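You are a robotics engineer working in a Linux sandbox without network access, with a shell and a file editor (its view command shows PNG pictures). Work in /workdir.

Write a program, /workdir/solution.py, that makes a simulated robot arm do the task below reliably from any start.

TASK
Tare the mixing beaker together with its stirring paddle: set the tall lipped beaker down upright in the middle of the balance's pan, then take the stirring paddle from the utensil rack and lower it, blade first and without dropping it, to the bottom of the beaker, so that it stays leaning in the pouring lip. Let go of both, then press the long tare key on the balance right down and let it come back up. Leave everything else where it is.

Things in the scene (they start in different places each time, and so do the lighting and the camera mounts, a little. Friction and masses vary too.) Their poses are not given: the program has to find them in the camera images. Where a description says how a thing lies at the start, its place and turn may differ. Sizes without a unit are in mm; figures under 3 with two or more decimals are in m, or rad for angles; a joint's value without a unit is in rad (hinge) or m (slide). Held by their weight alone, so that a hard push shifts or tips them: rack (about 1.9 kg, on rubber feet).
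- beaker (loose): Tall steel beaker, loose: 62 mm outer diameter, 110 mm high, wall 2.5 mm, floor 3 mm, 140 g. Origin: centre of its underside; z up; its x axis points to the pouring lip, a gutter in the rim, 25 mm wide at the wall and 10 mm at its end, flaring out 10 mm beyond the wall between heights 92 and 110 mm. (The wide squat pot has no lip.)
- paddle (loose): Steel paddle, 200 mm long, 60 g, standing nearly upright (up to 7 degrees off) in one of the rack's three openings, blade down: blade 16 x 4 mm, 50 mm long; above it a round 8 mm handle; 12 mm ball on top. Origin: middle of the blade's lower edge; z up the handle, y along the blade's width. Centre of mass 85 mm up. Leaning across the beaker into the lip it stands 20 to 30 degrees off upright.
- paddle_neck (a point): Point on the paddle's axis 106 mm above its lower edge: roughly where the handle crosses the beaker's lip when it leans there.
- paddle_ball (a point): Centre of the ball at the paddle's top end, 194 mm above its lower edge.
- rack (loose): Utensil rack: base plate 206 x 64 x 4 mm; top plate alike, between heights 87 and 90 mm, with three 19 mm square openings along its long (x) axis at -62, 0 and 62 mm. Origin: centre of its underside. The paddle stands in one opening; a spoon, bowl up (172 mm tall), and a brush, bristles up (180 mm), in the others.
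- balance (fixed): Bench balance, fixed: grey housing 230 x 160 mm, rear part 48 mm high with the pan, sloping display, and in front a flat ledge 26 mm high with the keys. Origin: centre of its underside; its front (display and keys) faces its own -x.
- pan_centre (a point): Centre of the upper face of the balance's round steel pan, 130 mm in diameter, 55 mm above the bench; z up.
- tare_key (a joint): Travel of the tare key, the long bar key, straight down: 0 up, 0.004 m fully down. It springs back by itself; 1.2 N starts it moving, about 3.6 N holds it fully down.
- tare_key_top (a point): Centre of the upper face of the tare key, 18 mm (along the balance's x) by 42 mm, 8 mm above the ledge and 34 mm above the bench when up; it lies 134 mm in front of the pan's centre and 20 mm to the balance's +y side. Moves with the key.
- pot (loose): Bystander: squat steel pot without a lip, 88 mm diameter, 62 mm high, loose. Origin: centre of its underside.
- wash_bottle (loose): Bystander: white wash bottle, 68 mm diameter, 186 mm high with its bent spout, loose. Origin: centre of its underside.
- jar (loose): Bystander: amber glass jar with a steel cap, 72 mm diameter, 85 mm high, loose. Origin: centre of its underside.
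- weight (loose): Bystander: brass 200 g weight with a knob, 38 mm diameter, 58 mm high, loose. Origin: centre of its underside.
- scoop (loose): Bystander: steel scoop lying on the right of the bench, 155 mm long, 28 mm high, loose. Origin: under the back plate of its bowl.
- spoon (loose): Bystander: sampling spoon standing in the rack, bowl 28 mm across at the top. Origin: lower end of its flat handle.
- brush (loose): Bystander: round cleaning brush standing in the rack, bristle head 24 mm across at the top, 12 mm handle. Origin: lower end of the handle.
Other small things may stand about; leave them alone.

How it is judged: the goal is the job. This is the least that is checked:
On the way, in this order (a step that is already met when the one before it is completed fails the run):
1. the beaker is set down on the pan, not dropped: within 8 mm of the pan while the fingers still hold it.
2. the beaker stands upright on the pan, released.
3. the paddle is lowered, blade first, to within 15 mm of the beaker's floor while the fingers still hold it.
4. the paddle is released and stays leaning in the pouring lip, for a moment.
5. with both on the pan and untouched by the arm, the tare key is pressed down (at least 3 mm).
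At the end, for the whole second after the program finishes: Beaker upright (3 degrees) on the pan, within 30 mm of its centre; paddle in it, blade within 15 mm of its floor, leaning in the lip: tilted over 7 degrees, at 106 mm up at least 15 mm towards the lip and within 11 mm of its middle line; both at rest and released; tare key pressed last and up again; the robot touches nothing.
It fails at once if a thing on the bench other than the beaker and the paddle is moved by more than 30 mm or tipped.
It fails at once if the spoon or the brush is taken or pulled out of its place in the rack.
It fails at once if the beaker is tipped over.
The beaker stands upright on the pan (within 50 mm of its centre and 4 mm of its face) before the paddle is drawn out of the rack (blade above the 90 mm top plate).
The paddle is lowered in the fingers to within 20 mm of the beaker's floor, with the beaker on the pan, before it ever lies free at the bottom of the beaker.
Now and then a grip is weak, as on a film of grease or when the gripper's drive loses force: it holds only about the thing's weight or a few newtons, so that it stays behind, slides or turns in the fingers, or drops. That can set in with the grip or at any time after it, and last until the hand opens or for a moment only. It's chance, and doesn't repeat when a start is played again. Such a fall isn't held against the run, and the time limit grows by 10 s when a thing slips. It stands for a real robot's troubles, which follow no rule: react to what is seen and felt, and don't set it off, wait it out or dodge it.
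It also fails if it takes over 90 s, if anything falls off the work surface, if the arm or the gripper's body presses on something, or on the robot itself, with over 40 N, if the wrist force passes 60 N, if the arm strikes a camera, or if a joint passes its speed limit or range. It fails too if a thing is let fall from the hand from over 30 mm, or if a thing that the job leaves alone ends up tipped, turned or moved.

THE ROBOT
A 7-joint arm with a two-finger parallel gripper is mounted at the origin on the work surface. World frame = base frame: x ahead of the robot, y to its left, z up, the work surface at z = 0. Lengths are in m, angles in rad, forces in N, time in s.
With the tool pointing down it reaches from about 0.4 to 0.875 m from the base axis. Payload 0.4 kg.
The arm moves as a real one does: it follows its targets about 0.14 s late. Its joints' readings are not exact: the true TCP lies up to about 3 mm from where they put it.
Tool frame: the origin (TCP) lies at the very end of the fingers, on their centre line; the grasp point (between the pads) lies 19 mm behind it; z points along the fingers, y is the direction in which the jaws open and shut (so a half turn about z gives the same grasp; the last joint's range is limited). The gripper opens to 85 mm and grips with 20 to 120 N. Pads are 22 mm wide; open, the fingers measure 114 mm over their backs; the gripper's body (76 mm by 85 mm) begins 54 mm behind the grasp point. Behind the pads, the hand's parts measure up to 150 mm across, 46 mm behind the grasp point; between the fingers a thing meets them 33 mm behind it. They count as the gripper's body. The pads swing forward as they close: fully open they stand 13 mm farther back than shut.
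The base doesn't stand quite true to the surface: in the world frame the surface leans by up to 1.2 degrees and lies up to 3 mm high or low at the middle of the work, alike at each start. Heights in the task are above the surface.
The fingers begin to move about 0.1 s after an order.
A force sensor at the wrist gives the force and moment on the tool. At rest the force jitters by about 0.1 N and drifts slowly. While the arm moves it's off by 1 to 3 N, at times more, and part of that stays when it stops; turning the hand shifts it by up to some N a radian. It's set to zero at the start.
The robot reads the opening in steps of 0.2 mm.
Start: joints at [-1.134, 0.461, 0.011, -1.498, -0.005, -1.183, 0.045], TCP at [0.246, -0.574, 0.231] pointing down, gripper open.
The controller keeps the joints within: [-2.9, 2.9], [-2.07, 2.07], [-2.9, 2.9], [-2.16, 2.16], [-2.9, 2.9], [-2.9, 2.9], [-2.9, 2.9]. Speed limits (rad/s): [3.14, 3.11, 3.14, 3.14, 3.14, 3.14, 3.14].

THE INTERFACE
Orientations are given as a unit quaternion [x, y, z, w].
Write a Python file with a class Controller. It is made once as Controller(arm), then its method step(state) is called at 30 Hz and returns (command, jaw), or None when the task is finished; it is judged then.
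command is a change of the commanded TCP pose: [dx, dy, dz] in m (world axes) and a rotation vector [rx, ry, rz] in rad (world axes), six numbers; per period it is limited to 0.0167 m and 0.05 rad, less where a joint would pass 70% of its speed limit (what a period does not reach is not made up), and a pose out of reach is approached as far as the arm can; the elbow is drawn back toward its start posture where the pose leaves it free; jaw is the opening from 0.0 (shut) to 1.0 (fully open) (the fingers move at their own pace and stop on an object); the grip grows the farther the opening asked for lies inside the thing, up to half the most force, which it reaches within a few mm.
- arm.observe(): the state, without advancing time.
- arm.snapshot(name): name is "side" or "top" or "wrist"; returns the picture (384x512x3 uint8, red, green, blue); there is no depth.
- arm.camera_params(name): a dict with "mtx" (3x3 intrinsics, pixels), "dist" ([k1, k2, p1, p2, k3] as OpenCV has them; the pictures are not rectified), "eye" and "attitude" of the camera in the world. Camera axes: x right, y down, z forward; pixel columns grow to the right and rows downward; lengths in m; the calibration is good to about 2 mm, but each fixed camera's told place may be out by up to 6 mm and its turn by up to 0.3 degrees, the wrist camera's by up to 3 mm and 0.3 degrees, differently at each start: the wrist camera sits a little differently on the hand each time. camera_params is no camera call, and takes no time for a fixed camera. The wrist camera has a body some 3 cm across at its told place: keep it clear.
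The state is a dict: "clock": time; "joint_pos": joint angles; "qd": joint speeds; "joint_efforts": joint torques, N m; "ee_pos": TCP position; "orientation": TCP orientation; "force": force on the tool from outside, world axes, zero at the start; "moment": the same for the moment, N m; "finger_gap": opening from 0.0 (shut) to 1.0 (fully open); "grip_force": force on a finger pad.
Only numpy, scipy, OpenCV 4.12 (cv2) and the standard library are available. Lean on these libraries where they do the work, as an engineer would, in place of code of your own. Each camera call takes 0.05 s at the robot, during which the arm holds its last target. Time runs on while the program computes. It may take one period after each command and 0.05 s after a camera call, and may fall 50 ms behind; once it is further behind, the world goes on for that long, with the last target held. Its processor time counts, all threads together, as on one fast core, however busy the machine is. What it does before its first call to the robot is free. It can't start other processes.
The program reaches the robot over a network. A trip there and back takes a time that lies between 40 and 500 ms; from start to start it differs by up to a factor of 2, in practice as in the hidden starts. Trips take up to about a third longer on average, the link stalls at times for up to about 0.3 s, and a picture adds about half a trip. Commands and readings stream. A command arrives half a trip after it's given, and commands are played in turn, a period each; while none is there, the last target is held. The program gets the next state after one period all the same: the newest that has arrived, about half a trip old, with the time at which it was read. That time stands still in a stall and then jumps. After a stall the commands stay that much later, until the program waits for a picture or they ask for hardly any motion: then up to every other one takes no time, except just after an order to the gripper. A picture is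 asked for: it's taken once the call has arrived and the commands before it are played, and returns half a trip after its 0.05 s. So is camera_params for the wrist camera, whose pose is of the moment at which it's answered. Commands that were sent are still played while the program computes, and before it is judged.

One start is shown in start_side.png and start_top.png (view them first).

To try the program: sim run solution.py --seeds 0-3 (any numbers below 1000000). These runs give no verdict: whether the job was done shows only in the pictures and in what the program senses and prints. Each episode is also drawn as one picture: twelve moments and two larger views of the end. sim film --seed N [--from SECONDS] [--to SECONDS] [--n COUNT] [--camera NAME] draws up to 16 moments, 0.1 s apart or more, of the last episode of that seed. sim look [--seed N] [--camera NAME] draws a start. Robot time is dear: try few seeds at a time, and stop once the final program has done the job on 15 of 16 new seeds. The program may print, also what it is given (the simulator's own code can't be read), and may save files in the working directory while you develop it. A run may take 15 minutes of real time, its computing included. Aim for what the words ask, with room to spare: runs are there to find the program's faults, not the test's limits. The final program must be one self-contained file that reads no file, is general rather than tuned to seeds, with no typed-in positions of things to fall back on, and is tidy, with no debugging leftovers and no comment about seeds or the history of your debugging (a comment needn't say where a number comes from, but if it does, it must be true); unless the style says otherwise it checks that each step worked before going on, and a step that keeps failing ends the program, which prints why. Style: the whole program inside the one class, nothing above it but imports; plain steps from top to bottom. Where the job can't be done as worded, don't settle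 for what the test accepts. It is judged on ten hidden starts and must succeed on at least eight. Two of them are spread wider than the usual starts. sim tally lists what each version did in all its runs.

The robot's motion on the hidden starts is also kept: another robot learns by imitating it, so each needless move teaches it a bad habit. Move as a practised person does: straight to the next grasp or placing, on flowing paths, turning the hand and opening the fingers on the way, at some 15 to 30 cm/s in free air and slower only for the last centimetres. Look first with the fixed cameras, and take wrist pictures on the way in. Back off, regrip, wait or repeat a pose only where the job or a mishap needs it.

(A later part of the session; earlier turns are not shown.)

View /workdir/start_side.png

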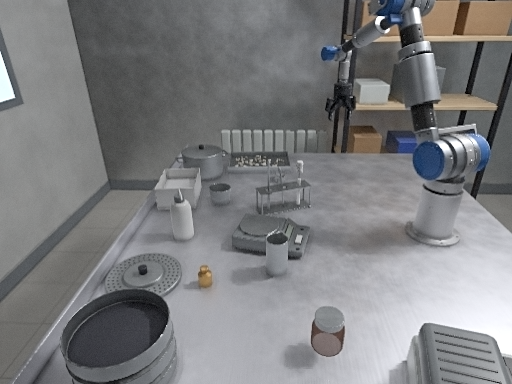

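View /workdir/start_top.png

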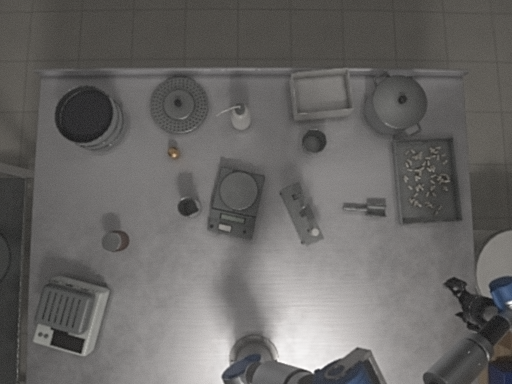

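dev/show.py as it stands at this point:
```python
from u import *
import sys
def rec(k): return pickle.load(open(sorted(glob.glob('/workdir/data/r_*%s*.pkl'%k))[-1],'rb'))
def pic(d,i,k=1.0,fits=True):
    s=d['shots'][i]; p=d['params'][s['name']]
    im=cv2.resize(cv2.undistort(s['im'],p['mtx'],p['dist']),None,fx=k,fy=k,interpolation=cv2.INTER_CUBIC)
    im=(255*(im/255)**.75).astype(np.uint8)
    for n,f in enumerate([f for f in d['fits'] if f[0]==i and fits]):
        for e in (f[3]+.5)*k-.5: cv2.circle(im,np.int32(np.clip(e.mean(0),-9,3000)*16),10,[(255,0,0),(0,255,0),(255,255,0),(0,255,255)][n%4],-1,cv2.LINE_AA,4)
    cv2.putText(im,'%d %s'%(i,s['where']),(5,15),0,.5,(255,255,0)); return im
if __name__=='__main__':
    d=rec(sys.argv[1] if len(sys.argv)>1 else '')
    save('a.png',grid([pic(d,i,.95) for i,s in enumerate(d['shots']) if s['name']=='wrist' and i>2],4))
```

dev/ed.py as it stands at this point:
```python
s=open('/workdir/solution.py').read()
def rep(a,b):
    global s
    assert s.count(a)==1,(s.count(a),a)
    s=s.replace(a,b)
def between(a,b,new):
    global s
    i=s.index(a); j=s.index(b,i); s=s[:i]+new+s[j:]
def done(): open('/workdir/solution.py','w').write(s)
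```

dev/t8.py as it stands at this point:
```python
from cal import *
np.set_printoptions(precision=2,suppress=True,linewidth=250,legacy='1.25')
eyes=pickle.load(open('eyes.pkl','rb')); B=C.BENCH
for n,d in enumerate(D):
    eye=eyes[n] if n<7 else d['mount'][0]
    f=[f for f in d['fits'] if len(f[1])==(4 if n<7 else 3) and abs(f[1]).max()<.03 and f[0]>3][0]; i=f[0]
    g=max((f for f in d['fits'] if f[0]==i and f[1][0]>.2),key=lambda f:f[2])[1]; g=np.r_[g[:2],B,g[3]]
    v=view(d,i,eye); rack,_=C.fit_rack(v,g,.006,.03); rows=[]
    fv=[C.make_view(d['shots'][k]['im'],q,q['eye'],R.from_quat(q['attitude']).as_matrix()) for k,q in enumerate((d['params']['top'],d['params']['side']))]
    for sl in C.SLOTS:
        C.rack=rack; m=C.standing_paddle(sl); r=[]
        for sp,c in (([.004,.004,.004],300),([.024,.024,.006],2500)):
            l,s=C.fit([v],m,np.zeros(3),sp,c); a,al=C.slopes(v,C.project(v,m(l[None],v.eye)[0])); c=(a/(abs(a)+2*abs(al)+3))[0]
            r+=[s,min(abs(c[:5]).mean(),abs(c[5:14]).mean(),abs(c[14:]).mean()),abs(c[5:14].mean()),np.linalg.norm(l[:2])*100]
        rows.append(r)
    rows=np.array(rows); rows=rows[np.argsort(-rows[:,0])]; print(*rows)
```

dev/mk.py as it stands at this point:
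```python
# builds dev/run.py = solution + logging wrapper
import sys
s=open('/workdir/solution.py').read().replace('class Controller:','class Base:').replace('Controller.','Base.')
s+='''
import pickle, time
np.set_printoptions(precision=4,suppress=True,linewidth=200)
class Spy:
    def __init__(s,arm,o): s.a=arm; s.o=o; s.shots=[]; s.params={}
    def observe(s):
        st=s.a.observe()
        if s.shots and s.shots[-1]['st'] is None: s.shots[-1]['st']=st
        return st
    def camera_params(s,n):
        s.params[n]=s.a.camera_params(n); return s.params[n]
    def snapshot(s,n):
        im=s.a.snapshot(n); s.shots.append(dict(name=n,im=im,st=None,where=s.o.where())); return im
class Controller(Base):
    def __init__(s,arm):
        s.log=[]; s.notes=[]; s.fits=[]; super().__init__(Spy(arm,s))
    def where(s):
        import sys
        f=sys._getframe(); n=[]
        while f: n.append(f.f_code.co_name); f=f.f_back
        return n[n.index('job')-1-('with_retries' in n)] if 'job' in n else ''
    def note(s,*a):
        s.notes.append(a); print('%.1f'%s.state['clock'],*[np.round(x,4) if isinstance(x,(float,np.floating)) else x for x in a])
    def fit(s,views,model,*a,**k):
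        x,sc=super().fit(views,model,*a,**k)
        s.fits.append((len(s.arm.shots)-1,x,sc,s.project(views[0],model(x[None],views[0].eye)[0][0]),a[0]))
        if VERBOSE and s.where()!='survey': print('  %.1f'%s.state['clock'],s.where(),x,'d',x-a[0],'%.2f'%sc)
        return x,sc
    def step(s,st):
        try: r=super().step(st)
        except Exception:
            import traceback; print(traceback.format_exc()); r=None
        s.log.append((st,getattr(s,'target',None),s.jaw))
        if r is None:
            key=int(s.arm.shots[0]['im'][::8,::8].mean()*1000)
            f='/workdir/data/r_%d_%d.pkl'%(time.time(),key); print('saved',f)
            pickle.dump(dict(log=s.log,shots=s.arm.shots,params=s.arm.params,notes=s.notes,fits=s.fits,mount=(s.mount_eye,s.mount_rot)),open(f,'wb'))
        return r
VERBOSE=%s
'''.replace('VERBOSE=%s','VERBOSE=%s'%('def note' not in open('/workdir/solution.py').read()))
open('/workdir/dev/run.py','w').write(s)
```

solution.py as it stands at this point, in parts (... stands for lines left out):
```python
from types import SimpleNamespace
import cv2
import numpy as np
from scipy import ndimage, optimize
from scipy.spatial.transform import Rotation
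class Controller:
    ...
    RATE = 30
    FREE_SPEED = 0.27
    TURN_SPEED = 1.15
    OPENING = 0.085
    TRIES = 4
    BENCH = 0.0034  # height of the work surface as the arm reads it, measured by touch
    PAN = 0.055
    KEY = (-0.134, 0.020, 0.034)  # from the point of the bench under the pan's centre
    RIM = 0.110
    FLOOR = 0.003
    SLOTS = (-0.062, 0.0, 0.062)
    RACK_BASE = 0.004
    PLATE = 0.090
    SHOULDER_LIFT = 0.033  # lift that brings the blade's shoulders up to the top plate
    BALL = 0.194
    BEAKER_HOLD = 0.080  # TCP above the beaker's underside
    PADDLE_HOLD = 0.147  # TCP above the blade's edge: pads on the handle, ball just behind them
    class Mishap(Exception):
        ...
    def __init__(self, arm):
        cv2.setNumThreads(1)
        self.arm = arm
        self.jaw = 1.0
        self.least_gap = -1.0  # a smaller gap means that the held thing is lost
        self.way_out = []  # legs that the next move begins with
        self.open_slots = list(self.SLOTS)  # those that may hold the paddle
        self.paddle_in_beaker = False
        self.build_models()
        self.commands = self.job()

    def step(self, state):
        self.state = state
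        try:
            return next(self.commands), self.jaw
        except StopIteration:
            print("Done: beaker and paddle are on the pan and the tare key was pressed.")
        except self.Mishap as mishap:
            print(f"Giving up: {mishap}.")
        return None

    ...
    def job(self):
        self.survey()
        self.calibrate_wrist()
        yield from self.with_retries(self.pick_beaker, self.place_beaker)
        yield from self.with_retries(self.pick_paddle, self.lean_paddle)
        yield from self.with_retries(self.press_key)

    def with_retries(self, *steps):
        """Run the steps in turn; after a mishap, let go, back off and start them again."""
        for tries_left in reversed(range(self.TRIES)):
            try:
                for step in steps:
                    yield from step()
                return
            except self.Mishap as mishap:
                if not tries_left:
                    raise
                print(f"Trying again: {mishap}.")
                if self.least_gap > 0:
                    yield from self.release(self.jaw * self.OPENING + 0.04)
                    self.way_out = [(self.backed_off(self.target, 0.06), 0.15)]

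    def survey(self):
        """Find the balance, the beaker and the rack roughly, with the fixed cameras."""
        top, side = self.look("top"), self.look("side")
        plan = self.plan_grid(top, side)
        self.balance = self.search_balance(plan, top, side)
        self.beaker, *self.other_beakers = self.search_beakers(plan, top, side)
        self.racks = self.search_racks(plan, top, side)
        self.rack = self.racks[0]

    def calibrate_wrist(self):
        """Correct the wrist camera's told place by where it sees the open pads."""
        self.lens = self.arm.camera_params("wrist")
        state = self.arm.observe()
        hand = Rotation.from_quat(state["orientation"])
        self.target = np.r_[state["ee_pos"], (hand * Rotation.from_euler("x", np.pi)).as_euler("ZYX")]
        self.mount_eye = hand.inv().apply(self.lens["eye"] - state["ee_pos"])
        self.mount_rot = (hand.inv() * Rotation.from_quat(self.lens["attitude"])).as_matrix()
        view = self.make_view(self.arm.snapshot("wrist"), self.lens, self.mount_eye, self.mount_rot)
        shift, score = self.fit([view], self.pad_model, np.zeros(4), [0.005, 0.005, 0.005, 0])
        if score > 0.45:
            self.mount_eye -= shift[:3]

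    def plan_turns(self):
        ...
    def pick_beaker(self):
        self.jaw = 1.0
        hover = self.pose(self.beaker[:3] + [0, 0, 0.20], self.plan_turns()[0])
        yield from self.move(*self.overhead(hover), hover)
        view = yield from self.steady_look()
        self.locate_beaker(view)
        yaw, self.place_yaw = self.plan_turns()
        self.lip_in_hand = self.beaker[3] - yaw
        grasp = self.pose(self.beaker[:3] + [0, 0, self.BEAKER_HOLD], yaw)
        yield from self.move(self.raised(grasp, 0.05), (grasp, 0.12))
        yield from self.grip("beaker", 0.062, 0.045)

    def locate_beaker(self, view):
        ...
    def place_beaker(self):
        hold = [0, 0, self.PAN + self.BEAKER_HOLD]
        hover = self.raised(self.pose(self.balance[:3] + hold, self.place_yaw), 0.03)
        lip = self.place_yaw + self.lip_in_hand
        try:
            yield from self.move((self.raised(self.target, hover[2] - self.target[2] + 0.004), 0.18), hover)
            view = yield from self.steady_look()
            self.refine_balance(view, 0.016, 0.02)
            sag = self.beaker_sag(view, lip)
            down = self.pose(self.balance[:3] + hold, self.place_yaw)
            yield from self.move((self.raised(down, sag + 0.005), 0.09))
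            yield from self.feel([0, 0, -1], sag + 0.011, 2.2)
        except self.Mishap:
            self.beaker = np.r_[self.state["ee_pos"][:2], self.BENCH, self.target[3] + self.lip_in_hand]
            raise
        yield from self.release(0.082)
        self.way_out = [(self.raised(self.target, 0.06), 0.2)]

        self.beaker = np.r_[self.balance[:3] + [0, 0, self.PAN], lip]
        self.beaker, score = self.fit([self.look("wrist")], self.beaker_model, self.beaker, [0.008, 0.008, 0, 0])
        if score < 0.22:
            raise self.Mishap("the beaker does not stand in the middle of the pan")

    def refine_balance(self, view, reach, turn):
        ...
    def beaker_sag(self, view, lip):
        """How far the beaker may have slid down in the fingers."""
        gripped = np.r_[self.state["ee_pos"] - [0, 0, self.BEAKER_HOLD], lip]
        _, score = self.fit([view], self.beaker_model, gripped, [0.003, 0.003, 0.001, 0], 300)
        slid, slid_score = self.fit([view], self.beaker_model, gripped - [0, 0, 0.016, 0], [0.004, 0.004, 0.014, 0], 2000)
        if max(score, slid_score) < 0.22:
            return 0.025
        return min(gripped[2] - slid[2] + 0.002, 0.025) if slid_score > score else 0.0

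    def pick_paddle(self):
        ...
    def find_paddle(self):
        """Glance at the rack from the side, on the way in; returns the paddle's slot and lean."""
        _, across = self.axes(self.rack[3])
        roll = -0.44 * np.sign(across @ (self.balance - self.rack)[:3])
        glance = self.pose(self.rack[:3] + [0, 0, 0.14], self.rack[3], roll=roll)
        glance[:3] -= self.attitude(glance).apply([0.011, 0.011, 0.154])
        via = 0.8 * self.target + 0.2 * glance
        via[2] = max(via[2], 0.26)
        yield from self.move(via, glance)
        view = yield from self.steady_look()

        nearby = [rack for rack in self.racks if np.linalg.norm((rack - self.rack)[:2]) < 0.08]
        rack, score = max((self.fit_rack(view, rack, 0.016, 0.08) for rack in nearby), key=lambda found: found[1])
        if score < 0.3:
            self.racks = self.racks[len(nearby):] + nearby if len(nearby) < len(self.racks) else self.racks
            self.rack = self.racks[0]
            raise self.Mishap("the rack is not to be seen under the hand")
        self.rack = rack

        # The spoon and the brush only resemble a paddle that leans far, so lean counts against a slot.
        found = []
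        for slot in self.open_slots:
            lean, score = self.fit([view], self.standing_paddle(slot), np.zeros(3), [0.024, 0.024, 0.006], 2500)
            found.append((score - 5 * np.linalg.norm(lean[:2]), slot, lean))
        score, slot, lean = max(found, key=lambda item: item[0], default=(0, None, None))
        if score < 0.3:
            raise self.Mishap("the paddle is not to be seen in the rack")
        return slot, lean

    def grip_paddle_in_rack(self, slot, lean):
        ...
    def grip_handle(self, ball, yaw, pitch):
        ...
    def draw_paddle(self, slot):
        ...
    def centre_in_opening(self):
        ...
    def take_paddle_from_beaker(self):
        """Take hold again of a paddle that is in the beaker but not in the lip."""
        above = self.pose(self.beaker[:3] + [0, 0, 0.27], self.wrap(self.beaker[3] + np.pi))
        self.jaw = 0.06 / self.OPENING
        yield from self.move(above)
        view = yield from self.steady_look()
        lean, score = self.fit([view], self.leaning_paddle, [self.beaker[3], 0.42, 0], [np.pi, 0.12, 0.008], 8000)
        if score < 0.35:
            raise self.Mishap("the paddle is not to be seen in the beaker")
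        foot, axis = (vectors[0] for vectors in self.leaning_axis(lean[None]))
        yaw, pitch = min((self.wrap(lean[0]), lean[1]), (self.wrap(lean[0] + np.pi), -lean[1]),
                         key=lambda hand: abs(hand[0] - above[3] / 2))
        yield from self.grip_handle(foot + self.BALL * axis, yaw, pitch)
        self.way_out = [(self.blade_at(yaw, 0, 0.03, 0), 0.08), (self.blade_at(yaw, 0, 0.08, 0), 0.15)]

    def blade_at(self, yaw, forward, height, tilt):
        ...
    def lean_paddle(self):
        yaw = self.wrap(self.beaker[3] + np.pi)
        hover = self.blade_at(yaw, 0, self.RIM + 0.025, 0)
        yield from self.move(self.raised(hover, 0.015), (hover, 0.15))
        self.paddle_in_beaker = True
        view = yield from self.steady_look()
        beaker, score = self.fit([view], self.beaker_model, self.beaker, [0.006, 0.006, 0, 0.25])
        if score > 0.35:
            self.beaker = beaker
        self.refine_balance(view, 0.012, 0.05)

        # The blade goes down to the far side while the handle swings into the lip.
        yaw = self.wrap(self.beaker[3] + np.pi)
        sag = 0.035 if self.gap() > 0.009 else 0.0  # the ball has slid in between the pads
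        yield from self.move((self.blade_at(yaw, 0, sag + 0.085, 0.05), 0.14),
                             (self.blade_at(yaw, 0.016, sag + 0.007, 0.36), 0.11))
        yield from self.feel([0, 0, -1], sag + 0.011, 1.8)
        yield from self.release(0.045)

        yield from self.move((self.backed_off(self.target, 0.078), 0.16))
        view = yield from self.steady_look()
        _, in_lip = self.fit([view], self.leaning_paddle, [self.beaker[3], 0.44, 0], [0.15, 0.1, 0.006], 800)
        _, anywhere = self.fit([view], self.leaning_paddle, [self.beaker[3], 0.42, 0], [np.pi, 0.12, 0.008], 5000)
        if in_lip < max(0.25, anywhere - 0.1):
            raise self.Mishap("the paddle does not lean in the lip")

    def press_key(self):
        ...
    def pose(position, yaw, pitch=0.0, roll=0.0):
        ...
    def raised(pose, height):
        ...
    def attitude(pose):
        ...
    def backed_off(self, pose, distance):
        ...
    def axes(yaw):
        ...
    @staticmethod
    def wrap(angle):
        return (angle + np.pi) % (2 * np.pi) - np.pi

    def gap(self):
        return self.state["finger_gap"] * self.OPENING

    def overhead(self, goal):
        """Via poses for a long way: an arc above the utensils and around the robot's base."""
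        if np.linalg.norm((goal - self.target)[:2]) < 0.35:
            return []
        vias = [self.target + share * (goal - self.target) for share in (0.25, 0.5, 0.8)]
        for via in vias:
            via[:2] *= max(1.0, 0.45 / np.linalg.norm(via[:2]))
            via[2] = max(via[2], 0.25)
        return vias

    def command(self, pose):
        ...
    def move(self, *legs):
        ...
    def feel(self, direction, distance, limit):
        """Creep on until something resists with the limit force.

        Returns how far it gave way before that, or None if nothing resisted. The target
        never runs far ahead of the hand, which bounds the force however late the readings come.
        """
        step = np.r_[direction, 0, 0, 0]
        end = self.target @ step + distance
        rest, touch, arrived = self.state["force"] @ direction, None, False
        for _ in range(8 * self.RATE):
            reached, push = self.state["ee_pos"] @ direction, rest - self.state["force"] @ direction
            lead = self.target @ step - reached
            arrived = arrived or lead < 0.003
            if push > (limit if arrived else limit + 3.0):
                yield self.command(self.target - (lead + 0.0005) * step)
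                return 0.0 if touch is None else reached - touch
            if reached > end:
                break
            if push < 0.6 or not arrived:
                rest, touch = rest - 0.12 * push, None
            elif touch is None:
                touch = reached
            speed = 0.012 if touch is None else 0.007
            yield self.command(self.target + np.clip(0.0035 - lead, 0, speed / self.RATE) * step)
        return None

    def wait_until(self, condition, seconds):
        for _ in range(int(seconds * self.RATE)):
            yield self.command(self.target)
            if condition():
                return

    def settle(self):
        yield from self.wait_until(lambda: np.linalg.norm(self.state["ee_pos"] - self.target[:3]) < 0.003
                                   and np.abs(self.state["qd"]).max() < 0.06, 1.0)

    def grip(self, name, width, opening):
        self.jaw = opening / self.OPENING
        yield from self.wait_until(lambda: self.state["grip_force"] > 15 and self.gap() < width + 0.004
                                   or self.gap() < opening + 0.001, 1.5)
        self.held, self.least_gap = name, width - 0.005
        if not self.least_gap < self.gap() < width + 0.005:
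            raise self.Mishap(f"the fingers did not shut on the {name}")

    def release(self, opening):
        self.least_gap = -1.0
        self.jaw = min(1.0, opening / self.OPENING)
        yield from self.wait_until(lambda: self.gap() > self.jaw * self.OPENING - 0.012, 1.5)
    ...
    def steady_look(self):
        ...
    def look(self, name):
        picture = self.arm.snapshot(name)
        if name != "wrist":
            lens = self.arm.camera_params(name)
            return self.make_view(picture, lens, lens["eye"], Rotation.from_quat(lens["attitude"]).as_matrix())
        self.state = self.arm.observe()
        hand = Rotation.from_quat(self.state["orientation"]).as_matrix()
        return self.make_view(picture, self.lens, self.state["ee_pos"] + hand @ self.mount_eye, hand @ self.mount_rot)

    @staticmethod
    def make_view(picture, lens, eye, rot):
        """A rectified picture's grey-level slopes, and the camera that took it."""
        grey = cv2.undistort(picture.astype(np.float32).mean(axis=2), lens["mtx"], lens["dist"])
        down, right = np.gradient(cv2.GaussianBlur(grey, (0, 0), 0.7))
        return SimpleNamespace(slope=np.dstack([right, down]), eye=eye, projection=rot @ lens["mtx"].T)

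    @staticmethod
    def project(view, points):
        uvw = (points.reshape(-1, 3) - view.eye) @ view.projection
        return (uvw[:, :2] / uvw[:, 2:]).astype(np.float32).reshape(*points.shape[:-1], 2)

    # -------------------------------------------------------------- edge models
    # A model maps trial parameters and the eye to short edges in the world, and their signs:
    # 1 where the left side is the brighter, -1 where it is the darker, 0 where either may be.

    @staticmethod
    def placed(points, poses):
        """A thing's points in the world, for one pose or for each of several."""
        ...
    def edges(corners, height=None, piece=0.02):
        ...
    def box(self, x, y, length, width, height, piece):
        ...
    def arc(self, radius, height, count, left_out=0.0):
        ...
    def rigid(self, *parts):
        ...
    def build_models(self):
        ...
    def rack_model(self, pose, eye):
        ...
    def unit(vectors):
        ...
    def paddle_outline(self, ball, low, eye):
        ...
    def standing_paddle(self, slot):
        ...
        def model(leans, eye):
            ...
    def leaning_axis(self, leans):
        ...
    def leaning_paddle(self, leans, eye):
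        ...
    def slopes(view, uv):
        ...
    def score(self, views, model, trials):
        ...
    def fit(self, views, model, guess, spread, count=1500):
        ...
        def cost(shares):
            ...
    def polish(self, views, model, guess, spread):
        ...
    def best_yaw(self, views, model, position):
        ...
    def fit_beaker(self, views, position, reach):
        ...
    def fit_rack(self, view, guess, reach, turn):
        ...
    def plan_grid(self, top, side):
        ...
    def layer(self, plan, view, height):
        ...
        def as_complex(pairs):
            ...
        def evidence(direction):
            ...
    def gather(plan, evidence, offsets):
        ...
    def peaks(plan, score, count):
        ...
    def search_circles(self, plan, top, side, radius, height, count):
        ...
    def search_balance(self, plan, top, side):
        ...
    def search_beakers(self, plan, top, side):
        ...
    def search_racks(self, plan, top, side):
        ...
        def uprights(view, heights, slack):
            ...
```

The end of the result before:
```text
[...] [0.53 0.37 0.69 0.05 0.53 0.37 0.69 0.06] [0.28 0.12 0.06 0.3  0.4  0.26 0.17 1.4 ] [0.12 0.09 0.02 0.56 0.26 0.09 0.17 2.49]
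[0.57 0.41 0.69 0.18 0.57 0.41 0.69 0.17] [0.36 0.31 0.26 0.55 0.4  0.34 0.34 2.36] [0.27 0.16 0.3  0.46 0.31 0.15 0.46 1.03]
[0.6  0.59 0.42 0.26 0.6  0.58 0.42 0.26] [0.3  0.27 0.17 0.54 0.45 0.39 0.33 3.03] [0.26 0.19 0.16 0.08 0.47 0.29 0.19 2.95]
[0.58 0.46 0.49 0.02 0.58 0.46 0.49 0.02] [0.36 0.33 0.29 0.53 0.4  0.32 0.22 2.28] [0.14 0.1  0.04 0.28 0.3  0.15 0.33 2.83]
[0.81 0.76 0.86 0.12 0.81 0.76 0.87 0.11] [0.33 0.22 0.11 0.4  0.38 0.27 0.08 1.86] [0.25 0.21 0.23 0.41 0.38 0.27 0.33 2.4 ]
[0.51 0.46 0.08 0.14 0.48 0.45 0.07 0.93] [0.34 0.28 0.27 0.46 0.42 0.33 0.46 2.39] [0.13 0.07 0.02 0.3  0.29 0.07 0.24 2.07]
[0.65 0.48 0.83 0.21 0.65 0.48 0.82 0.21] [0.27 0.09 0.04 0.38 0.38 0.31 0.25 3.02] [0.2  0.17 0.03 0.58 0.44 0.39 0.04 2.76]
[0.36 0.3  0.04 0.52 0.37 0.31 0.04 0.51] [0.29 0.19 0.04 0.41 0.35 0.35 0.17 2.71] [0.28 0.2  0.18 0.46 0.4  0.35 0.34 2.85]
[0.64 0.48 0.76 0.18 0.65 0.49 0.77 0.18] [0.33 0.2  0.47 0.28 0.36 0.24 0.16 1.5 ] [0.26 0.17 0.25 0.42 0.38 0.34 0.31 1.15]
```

```bash
cd /workdir/dev; python - <<'E'
from show import *
o=[]
for k,i in (('90942',7),('99266',6),('95217',6)):
    d=rec(k); im=pic(d,i,1,False)[10:300,150:380]; o.append(cv2.resize(cv2.normalize(im,None,0,255,cv2.NORM_MINMAX),None,fx=2.8,fy=2.8,interpolation=cv2.INTER_CUBIC))
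save('a.png',np.hstack(o))
E
```

View /workdir/pics/a.png

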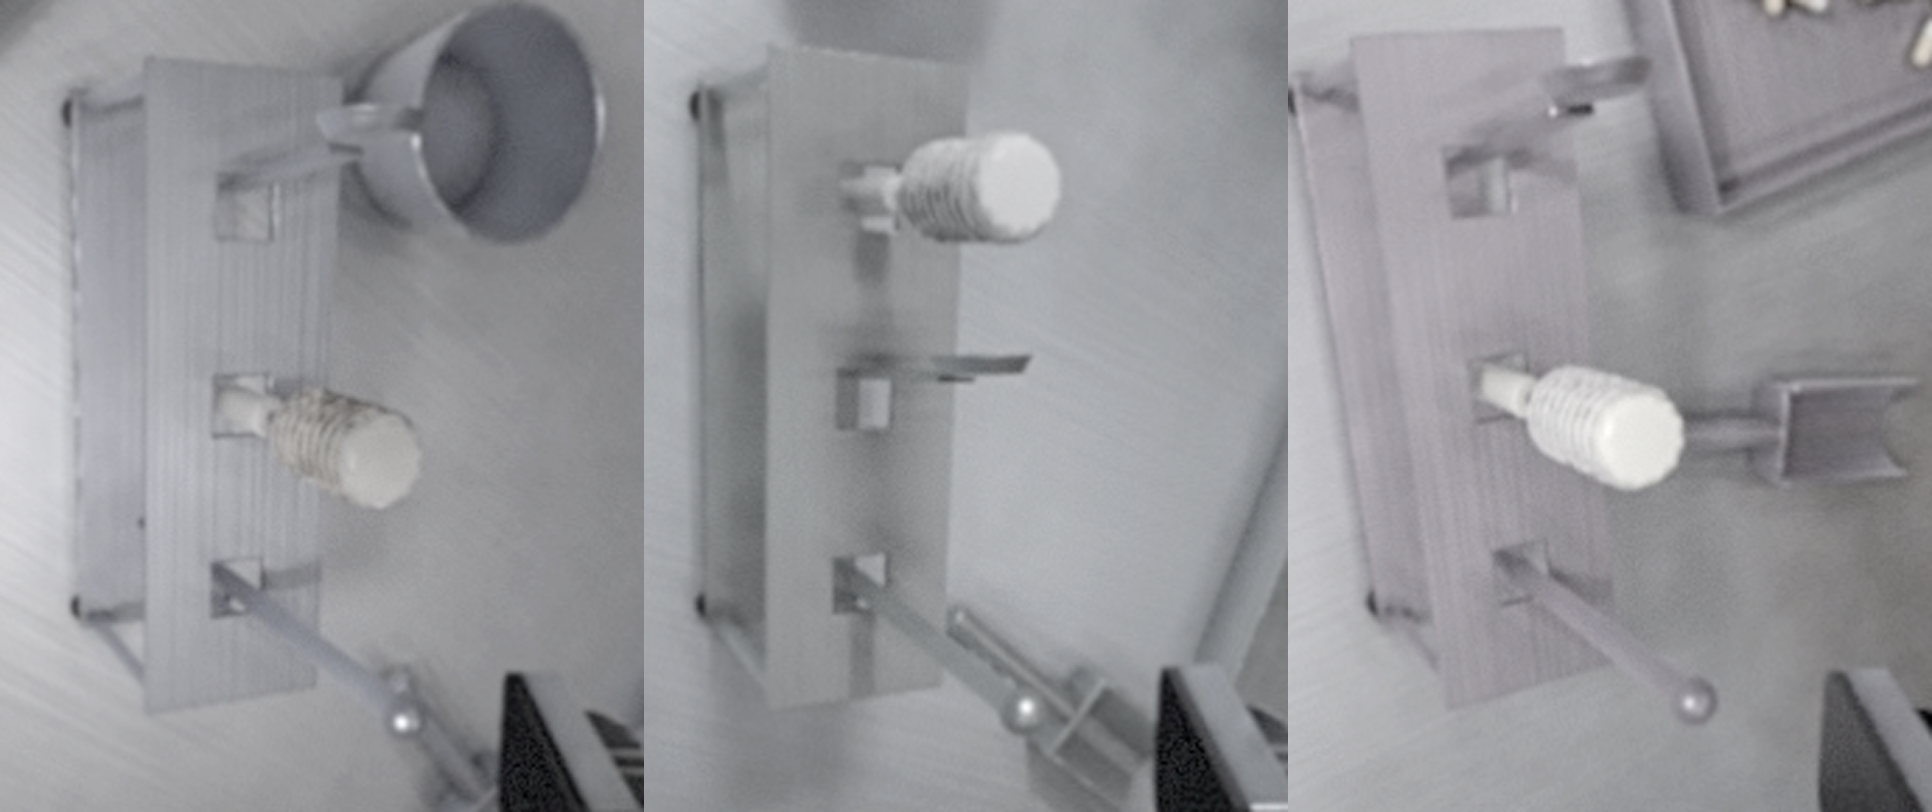

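```bash
cd /workdir/dev; python - <<'E'
s=open('t8.py').read()
s=s.replace("r+=[s,min(abs(c[:5]).mean(),abs(c[5:14]).mean(),abs(c[14:]).mean()),abs(c[5:14].mean()),np.linalg.norm(l[:2])*100]","""u,w=C.project(v,C.placed([sl+l[0],l[1],.198],rack)); r+=[s,cv2.getRectSubPix(dog,(13,13),(float(u),float(w))).max(),np.linalg.norm(l[:2])*100]""")
s=s.replace("    for sl in C.SLOTS:","    gr=cv2.undistort(d['shots'][i]['im'].astype(np.float32).mean(2),p['mtx'],p['dist']); gr=cv2.GaussianBlur(gr,(0,0),1); dog=cv2.morphologyEx(gr,cv2.MORPH_TOPHAT,np.ones((1,11)));dog=np.minimum(dog,cv2.morphologyEx(gr,cv2.MORPH_TOPHAT,np.ones((11,1))))\n    for k in (np.eye(9,dtype=np.uint8),np.eye(9,dtype=np.uint8)[::-1].copy()): dog=np.minimum(dog,cv2.morphologyEx(gr,cv2.MORPH_TOPHAT,k))\n    for sl in C.SLOTS:")
open('t9.py','w').write(s)
E
OMP_NUM_THREADS=1 python t9.py
```

```text
[ 0.57 48.43  0.11  0.57 48.42  0.11] [0.23 0.07 0.44 0.37 0.63 2.96] [0.15 0.06 0.48 0.21 1.41 2.65]
[ 0.62 50.16  0.17  0.62 50.38  0.17] [ 0.36 14.68  0.32  0.35 12.47  1.49] [0.24 0.05 0.38 0.37 0.04 0.97]
[ 0.5  49.58  0.12  0.5  49.36  0.12] [0.36 0.07 0.6  0.4  3.62 2.6 ] [ 0.26  0.    0.09  0.42 16.93  2.46]
[ 0.53 45.46  0.05  0.53 45.69  0.06] [ 0.28  0.02  0.3   0.4  11.35  1.4 ] [0.12 0.54 0.56 0.26 2.33 2.49]
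[ 0.57 89.22  0.18  0.57 89.31  0.17] [0.36 0.5  0.55 0.4  2.59 2.36] [0.27 1.2  0.46 0.31 0.   1.03]
[ 0.6  93.97  0.26  0.6  93.2   0.26] [0.3  4.67 0.54 0.45 4.38 3.03] [0.26 0.35 0.08 0.47 6.35 2.95]
[ 0.58 63.1   0.02  0.58 63.24  0.02] [0.36 0.11 0.53 0.4  0.28 2.28] [ 0.14  0.36  0.28  0.3  62.85  2.83]
[0.81 1.78 0.12 0.81 1.99 0.11] [0.33 0.18 0.4  0.38 0.02 1.86] [0.25 0.   0.41 0.38 0.15 2.4 ]
[ 0.51 96.5   0.14  0.48 81.4   0.93] [0.34 0.22 0.46 0.42 2.97 2.39] [0.13 0.43 0.3  0.29 0.85 2.07]
[ 0.65 98.73  0.21  0.65 98.64  0.21] [0.27 1.07 0.38 0.38 0.2  3.02] [ 0.2   0.98  0.58  0.44 21.04  2.76]
[ 0.36 95.31  0.52  0.37 94.39  0.51] [ 0.29  3.25  0.41  0.35 16.2   2.71] [0.28 0.32 0.46 0.4  4.31 2.85]
[ 0.64 44.26  0.18  0.65 44.08  0.18] [ 0.33  0.28  0.28  0.36 11.58  1.5 ] [0.26 0.   0.42 0.38 0.37 1.15]
```

```bash
cd /workdir/dev; python - <<'E'
from ed import *
rep('''        self.state = state
        try:''','''        if self.state and state["clock"] > self.state["clock"]:
            shift = np.linalg.norm(state["ee_pos"] - self.state["ee_pos"])
            self.speed = shift / (state["clock"] - self.state["clock"])
        self.state = state
        try:''')
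rep('''        self.jaw = 1.0
        self.least_gap = -1.0  #''','''        self.state, self.speed = None, 0.0
        self.jaw = 1.0
        self.least_gap = -1.0  #''')
between("    def settle(self):","    def grip(self",'''    def settle(self):
        """Wait for the hand to arrive; if it stays short, go on from where it is."""
        def arrived():
            turn = Rotation.from_quat(self.state["orientation"]) * self.attitude(self.target).inv()
            return np.linalg.norm(self.state["ee_pos"] - self.target[:3]) < 0.003 and turn.magnitude() < 0.012

        yield from self.wait_until(lambda: arrived() and self.speed < 0.015, 1.5)
        if not arrived():
            self.target = self.measured_pose(self.target[3])

''')
rep('''    def overhead(self''','''    def measured_pose(self, near_yaw):
        hand = Rotation.from_quat(self.state["orientation"]) * Rotation.from_euler("x", np.pi)
        yaw, pitch, roll = hand.as_euler("ZYX")
        return self.pose(self.state["ee_pos"], near_yaw + self.wrap(yaw - near_yaw), pitch, roll)

    def overhead(self''')
between("        state = self.arm.observe()\n        hand = Rotation.from_quat(state","        self.mount_rot =",'''        self.state = self.arm.observe()
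        self.target = self.measured_pose(0.0)
        hand = Rotation.from_quat(self.state["orientation"])
        self.mount_eye = hand.inv().apply(self.lens["eye"] - self.state["ee_pos"])
''')
rep('''        for _ in range(8 * self.RATE):
''','''        for period in range(8 * self.RATE):
            if period == 1.5 * self.RATE and not arrived:
                self.target = self.measured_pose(self.target[3])
''')
between("    def with_retries","    def survey",'''    def with_retries(self, *steps):
        """Run the steps in turn; after a mishap, let go, back off and start them again."""
        for attempt in range(self.TRIES):
            self.attempt = attempt
            try:
                for step in steps:
                    yield from step()
                return
            except self.Mishap as mishap:
                if attempt == self.TRIES - 1:
                    raise
                print(f"Trying again: {mishap}.")
                if self.least_gap > 0:
                    yield from self.release(self.gap() + 0.035)
                    self.way_out = [(self.backed_off(self.target, 0.06 if self.held == "paddle" else 0.04), 0.15)]

''')
rep("roll = -0.44 * np.sign(across @ (self.balance - self.rack)[:3])","roll = -(0.44, 0.3, 0.55)[self.attempt % 3] * np.sign(across @ (self.balance - self.rack)[:3])")
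rep("self.racks = self.racks[len(nearby):] + nearby if len(nearby) < len(self.racks) else self.racks\n            self.rack = self.racks[0]",
    "self.racks.append(self.racks.pop(0))\n            self.rack = self.racks[0]")
rep("np.linalg.norm((rack - self.rack)[:2]) < 0.08]","np.linalg.norm((rack - self.rack)[:2]) < 0.08]")
between("        # The spoon and the brush only","        score, slot, lean = max",'''        # The spoon and the brush can resemble a paddle that leans far, but lack its glinting ball.
        found = []
        for slot in self.open_slots:
            lean, score = self.fit([view], self.standing_paddle(slot), np.zeros(3), [0.024, 0.024, 0.006], 2500)
            ball = self.placed([slot + lean[0], lean[1], self.RACK_BASE + self.BALL], self.rack)
            found.append((score + 0.2 * self.glint(view, ball) - 5 * np.linalg.norm(lean[:2]), slot, lean))
''')
rep('''        if score < 0.3:
            raise self.Mishap("the paddle is not to be seen in the rack")''','''        if score < 0.4:
            raise self.Mishap("the paddle is not to be seen in the rack")''')
rep("SimpleNamespace(slope=","SimpleNamespace(grey=grey, slope=")
rep("A rectified picture's grey-level slopes, and","A rectified picture's grey levels and their slopes, and")
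rep('''    # -------------------------------------------------------------- edge models''','''    def glint(self, view, point):
        """0 to 1: whether a small bright spot, rather than a bright line or area, lies at the point."""
        patch = cv2.GaussianBlur(cv2.getRectSubPix(view.grey, (33, 33), self.project(view, point).tolist()), (0, 0), 1)
        lines = (np.ones((1, 11)), np.ones((11, 1)), np.eye(9), np.fliplr(np.eye(9)))
        spots = np.min([ndimage.white_tophat(patch, footprint=line) for line in lines], axis=0)
        return min(spots[10:23, 10:23].max() / 40, 1.0)

    # -------------------------------------------------------------- edge models''')
rep("return min(gripped[2] - slid[2] + 0.002, 0.025) if slid_score > score else 0.0","return np.clip(gripped[2] - slid[2] - 0.003, 0, 0.025) if slid_score > score else 0.0")
rep("hover[2] - self.target[2] + 0.004","hover[2] - self.target[2] + 0.012")
rep('''        above = self.pose(self.beaker[:3] + [0, 0, 0.27], self.wrap(self.beaker[3] + np.pi))
''','''        lip, _ = self.axes(self.beaker[3])
        above = self.pose(self.beaker[:3] + 0.04 * lip + [0, 0, 0.27], self.wrap(self.beaker[3] + np.pi))
''')
rep("sag + 0.007, 0.36), 0.11))\n        yield from self.feel([0, 0, -1], sag + 0.011, 1.8)","sag + 0.006, 0.37), 0.11))\n        yield from self.feel([0, 0, -1], sag + 0.01, 1.8)")
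done()
E
cat > inj.py <<'E'
# fault injection variants of run.py
import sys
s=open('/workdir/dev/run.py').read()
A='''
class Faulty(Controller):
    n=0
    def fit_rack(s,view,guess,reach,turn):
        r,sc=Base.fit_rack(s,view,guess,reach,turn)
        if reach<.005: r=r+np.r_[s.axes(r[3])[1]*.0035,0]
        return r,sc
    def blade_at(s,yaw,f,h,t):
        if t>0 and s.attempt==0: yaw=yaw+1.0
        return Base.blade_at(s,yaw,f,h,t)
    def step(s,st):
        r=Logger.step(s,st)
        if r and s.least_gap>.05 and s.attempt==0 and np.linalg.norm(st['ee_pos'][:2]-s.beaker[:2])>.01: r=(r[0],.8); s.n+=1
        if r and 0<s.n and s.attempt==0 and s.least_gap>.05 and s.n>6: r=(r[0],.5)
        return r
Logger=Controller
Controller=Faulty
'''
open('/workdir/dev/run_f.py','w').write(s+A)
E
cd ..; python dev/mk.py; python dev/inj.py; sim run dev/run_f.py --seeds 11-12
```

```text
seed 11: ran (15.03 s, 1.28 s of it while the program computed)
  peaks (forces smoothed over 0.04 s; joint_speed as a share of its limit): {'wrist_N': 13.12, 'joint_speed': 0.28}
  printed:
      1.0 calibrate_wrist [-0.0019  0.0004  0.0016  0.    ] d [-0.0019  0.0004  0.0016  0.    ] 0.78
      3.8 pick_beaker [ 0.5383 -0.2341  0.0034  0.    ] d [ 0.0067 -0.0005  0.      0.    ] 0.63
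      3.8 pick_beaker [ 0.5384 -0.234   0.0034 -2.7211] d [ 0.      0.      0.     -0.0195] 0.67
    Trying again: the beaker slipped out of the fingers.
      8.3 pick_beaker [ 0.5878 -0.0934  0.0034  0.    ] d [0.0148 0.0169 0.     0.    ] 0.21
      8.3 pick_beaker [ 0.5874 -0.0934  0.0034 -0.0902] d [-0.0004 -0.      0.     -0.0286] 0.24
      8.3 pick_beaker [ 0.6055 -0.0772  0.0034  0.    ] d [0.0326 0.033  0.     0.    ] 0.26
      8.3 pick_beaker [ 0.6048 -0.0788  0.0034 -2.1774] d [-0.0007 -0.0016  0.     -0.0758] 0.32
      8.3 pick_beaker [ 0.6063 -0.0824  0.0584  0.    ] d [0.0333 0.0279 0.     0.    ] 0.25
      8.3 pick_beaker [ 0.6065 -0.0822  0.0584 -2.2167] d [0.0002 0.0002 0.     0.0048] 0.29
    Trying again: no upright beaker is to be seen under the hand.
      10.6 pick_beaker [0.7123 0.1928 0.0034 0.    ] d [ 0.0109 -0.0096  0.      0.    ] 0.12
      10.6 pick_beaker [0.712  0.1925 0.0034 2.3924] d [-0.0003 -0.0003  0.      0.014 ] 0.14
      10.6 pick_beaker [0.7376 0.2028 0.0034 0.    ] d [0.0363 0.0004 0.     0.    ] 0.17
      10.6 pick_beaker [ 0.7375  0.2031  0.0034 -2.4091] d [-0.0002  0.0003  0.      0.0125] 0.19
      10.6 pick_beaker [0.7639 0.2024 0.0584 0.    ] d [ 0.0625 -0.0001  0.      0.    ] 0.17
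      10.6 pick_beaker [0.7632 0.202  0.0584 1.0549] d [-0.0007 -0.0003  0.     -0.0435] 0.24
    Trying again: no upright beaker is to be seen under the hand.
      13.4 pick_beaker [ 0.7377 -0.105   0.0034  0.    ] d [-0.0149  0.0153  0.      0.    ] 0.08
      13.4 pick_beaker [ 0.7376 -0.1046  0.0034 -0.8756] d [-0.0001  0.0003  0.     -0.014 ] 0.07
      13.4 pick_beaker [ 0.8212 -0.1884  0.0034  0.    ] d [ 0.0686 -0.0682  0.      0.    ] 0.20
      13.4 pick_beaker [ 0.8218 -0.1887  0.0034 -2.2083] d [ 0.0007 -0.0002  0.     -0.0267] 0.27
      13.4 pick_beaker [ 0.7557 -0.071   0.0584  0.    ] d [0.0032 0.0492 0.     0.    ] 0.19
      13.4 pick_beaker [ 0.7576 -0.0712  0.0584  0.678 ] d [ 0.0019 -0.0002  0.      0.1796] 0.21
    Giving up: no upright beaker is to be seen under the hand.
    saved /workdir/data/r_1799224941_102462.pkl
seed 12: ran (17.26 s, 1.18 s of it while the program computed)
  peaks (forces smoothed over 0.04 s; joint_speed as a share of its limit): {'wrist_N': 8.6, 'joint_speed': 0.35}
  printed:
      1.1 calibrate_wrist [ 0.0013 -0.0007 -0.0014  0.    ] d [ 0.0013 -0.0007 -0.0014  0.    ] 0.80
      5.4 pick_beaker [0.444  0.2014 0.0034 0.    ] d [-0.0012 -0.0018  0.      0.    ] 0.57
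      5.4 pick_beaker [0.444  0.2014 0.0034 3.0454] d [-0.     0.     0.    -0.013] 0.64
    Trying again: the beaker slipped out of the fingers.
      10.2 pick_beaker [0.575  0.1877 0.0034 0.    ] d [-0.0178  0.0162  0.      0.    ] 0.20
      10.2 pick_beaker [ 0.5743  0.188   0.0034 -2.4603] d [-0.0007  0.0003  0.      0.0013] 0.24
      10.2 pick_beaker [0.5786 0.2121 0.0034 0.    ] d [-0.0141  0.0405  0.      0.    ] 0.22
      10.2 pick_beaker [0.5792 0.2127 0.0034 2.0896] d [ 0.0005  0.0006  0.     -0.0088] 0.26
      10.2 pick_beaker [0.6013 0.201  0.0584 0.    ] d [0.0085 0.0295 0.     0.    ] 0.19
      10.2 pick_beaker [ 0.6016  0.2002  0.0584 -2.3414] d [ 0.0003 -0.0008  0.     -0.0398] 0.23
    Trying again: no upright beaker is to be seen under the hand.
      12.3 pick_beaker [0.823  0.0373 0.0034 0.    ] d [ 0.0164 -0.0158  0.      0.    ] 0.12
      12.3 pick_beaker [ 0.8246  0.038   0.0034 -0.3797] d [0.0016 0.0007 0.     0.0019] 0.17
      12.3 pick_beaker [0.8482 0.0493 0.0034 0.    ] d [ 0.0415 -0.0038  0.      0.    ] 0.42
      12.3 pick_beaker [ 0.8479  0.0492  0.0034 -1.5758] d [-0.0002 -0.0002  0.      0.0058] 0.38
      12.3 pick_beaker [ 0.8083 -0.0099  0.0584  0.    ] d [ 0.0017 -0.0631  0.      0.    ] 0.22
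      12.3 pick_beaker [ 0.8085 -0.0096  0.0584  3.1706] d [0.0002 0.0003 0.     0.0322] 0.26
    Trying again: no upright beaker is to be seen under the hand.
      15.7 pick_beaker [0.4261 0.5166 0.0034 0.    ] d [0.0073 0.0182 0.     0.    ] 0.20
      15.7 pick_beaker [0.4263 0.517  0.0034 2.7744] d [0.0002 0.0004 0.     0.036 ] 0.23
      15.7 pick_beaker [0.4251 0.5234 0.0034 0.    ] d [0.0063 0.025  0.     0.    ] 0.22
      15.7 pick_beaker [0.426  0.523  0.0034 2.6384] d [ 0.0008 -0.0004  0.     -0.06  ] 0.23
      15.7 pick_beaker [0.3542 0.4353 0.0584 0.    ] d [-0.0647 -0.0631  0.      0.    ] 0.17
      15.7 pick_beaker [0.3532 0.4352 0.0584 3.0912] d [-0.001  -0.0001  0.     -0.0073] 0.26
    Giving up: no upright beaker is to be seen under the hand.
    saved /workdir/data/r_1799224948_99808.pkl
seed 11 drawn, picture: /workdir/pics/film_33_11.png
seed 12 drawn, picture: /workdir/pics/film_33_12.png
2 run
```

View /workdir/pics/film_33_11.png

View /workdir/pics/film_33_12.png

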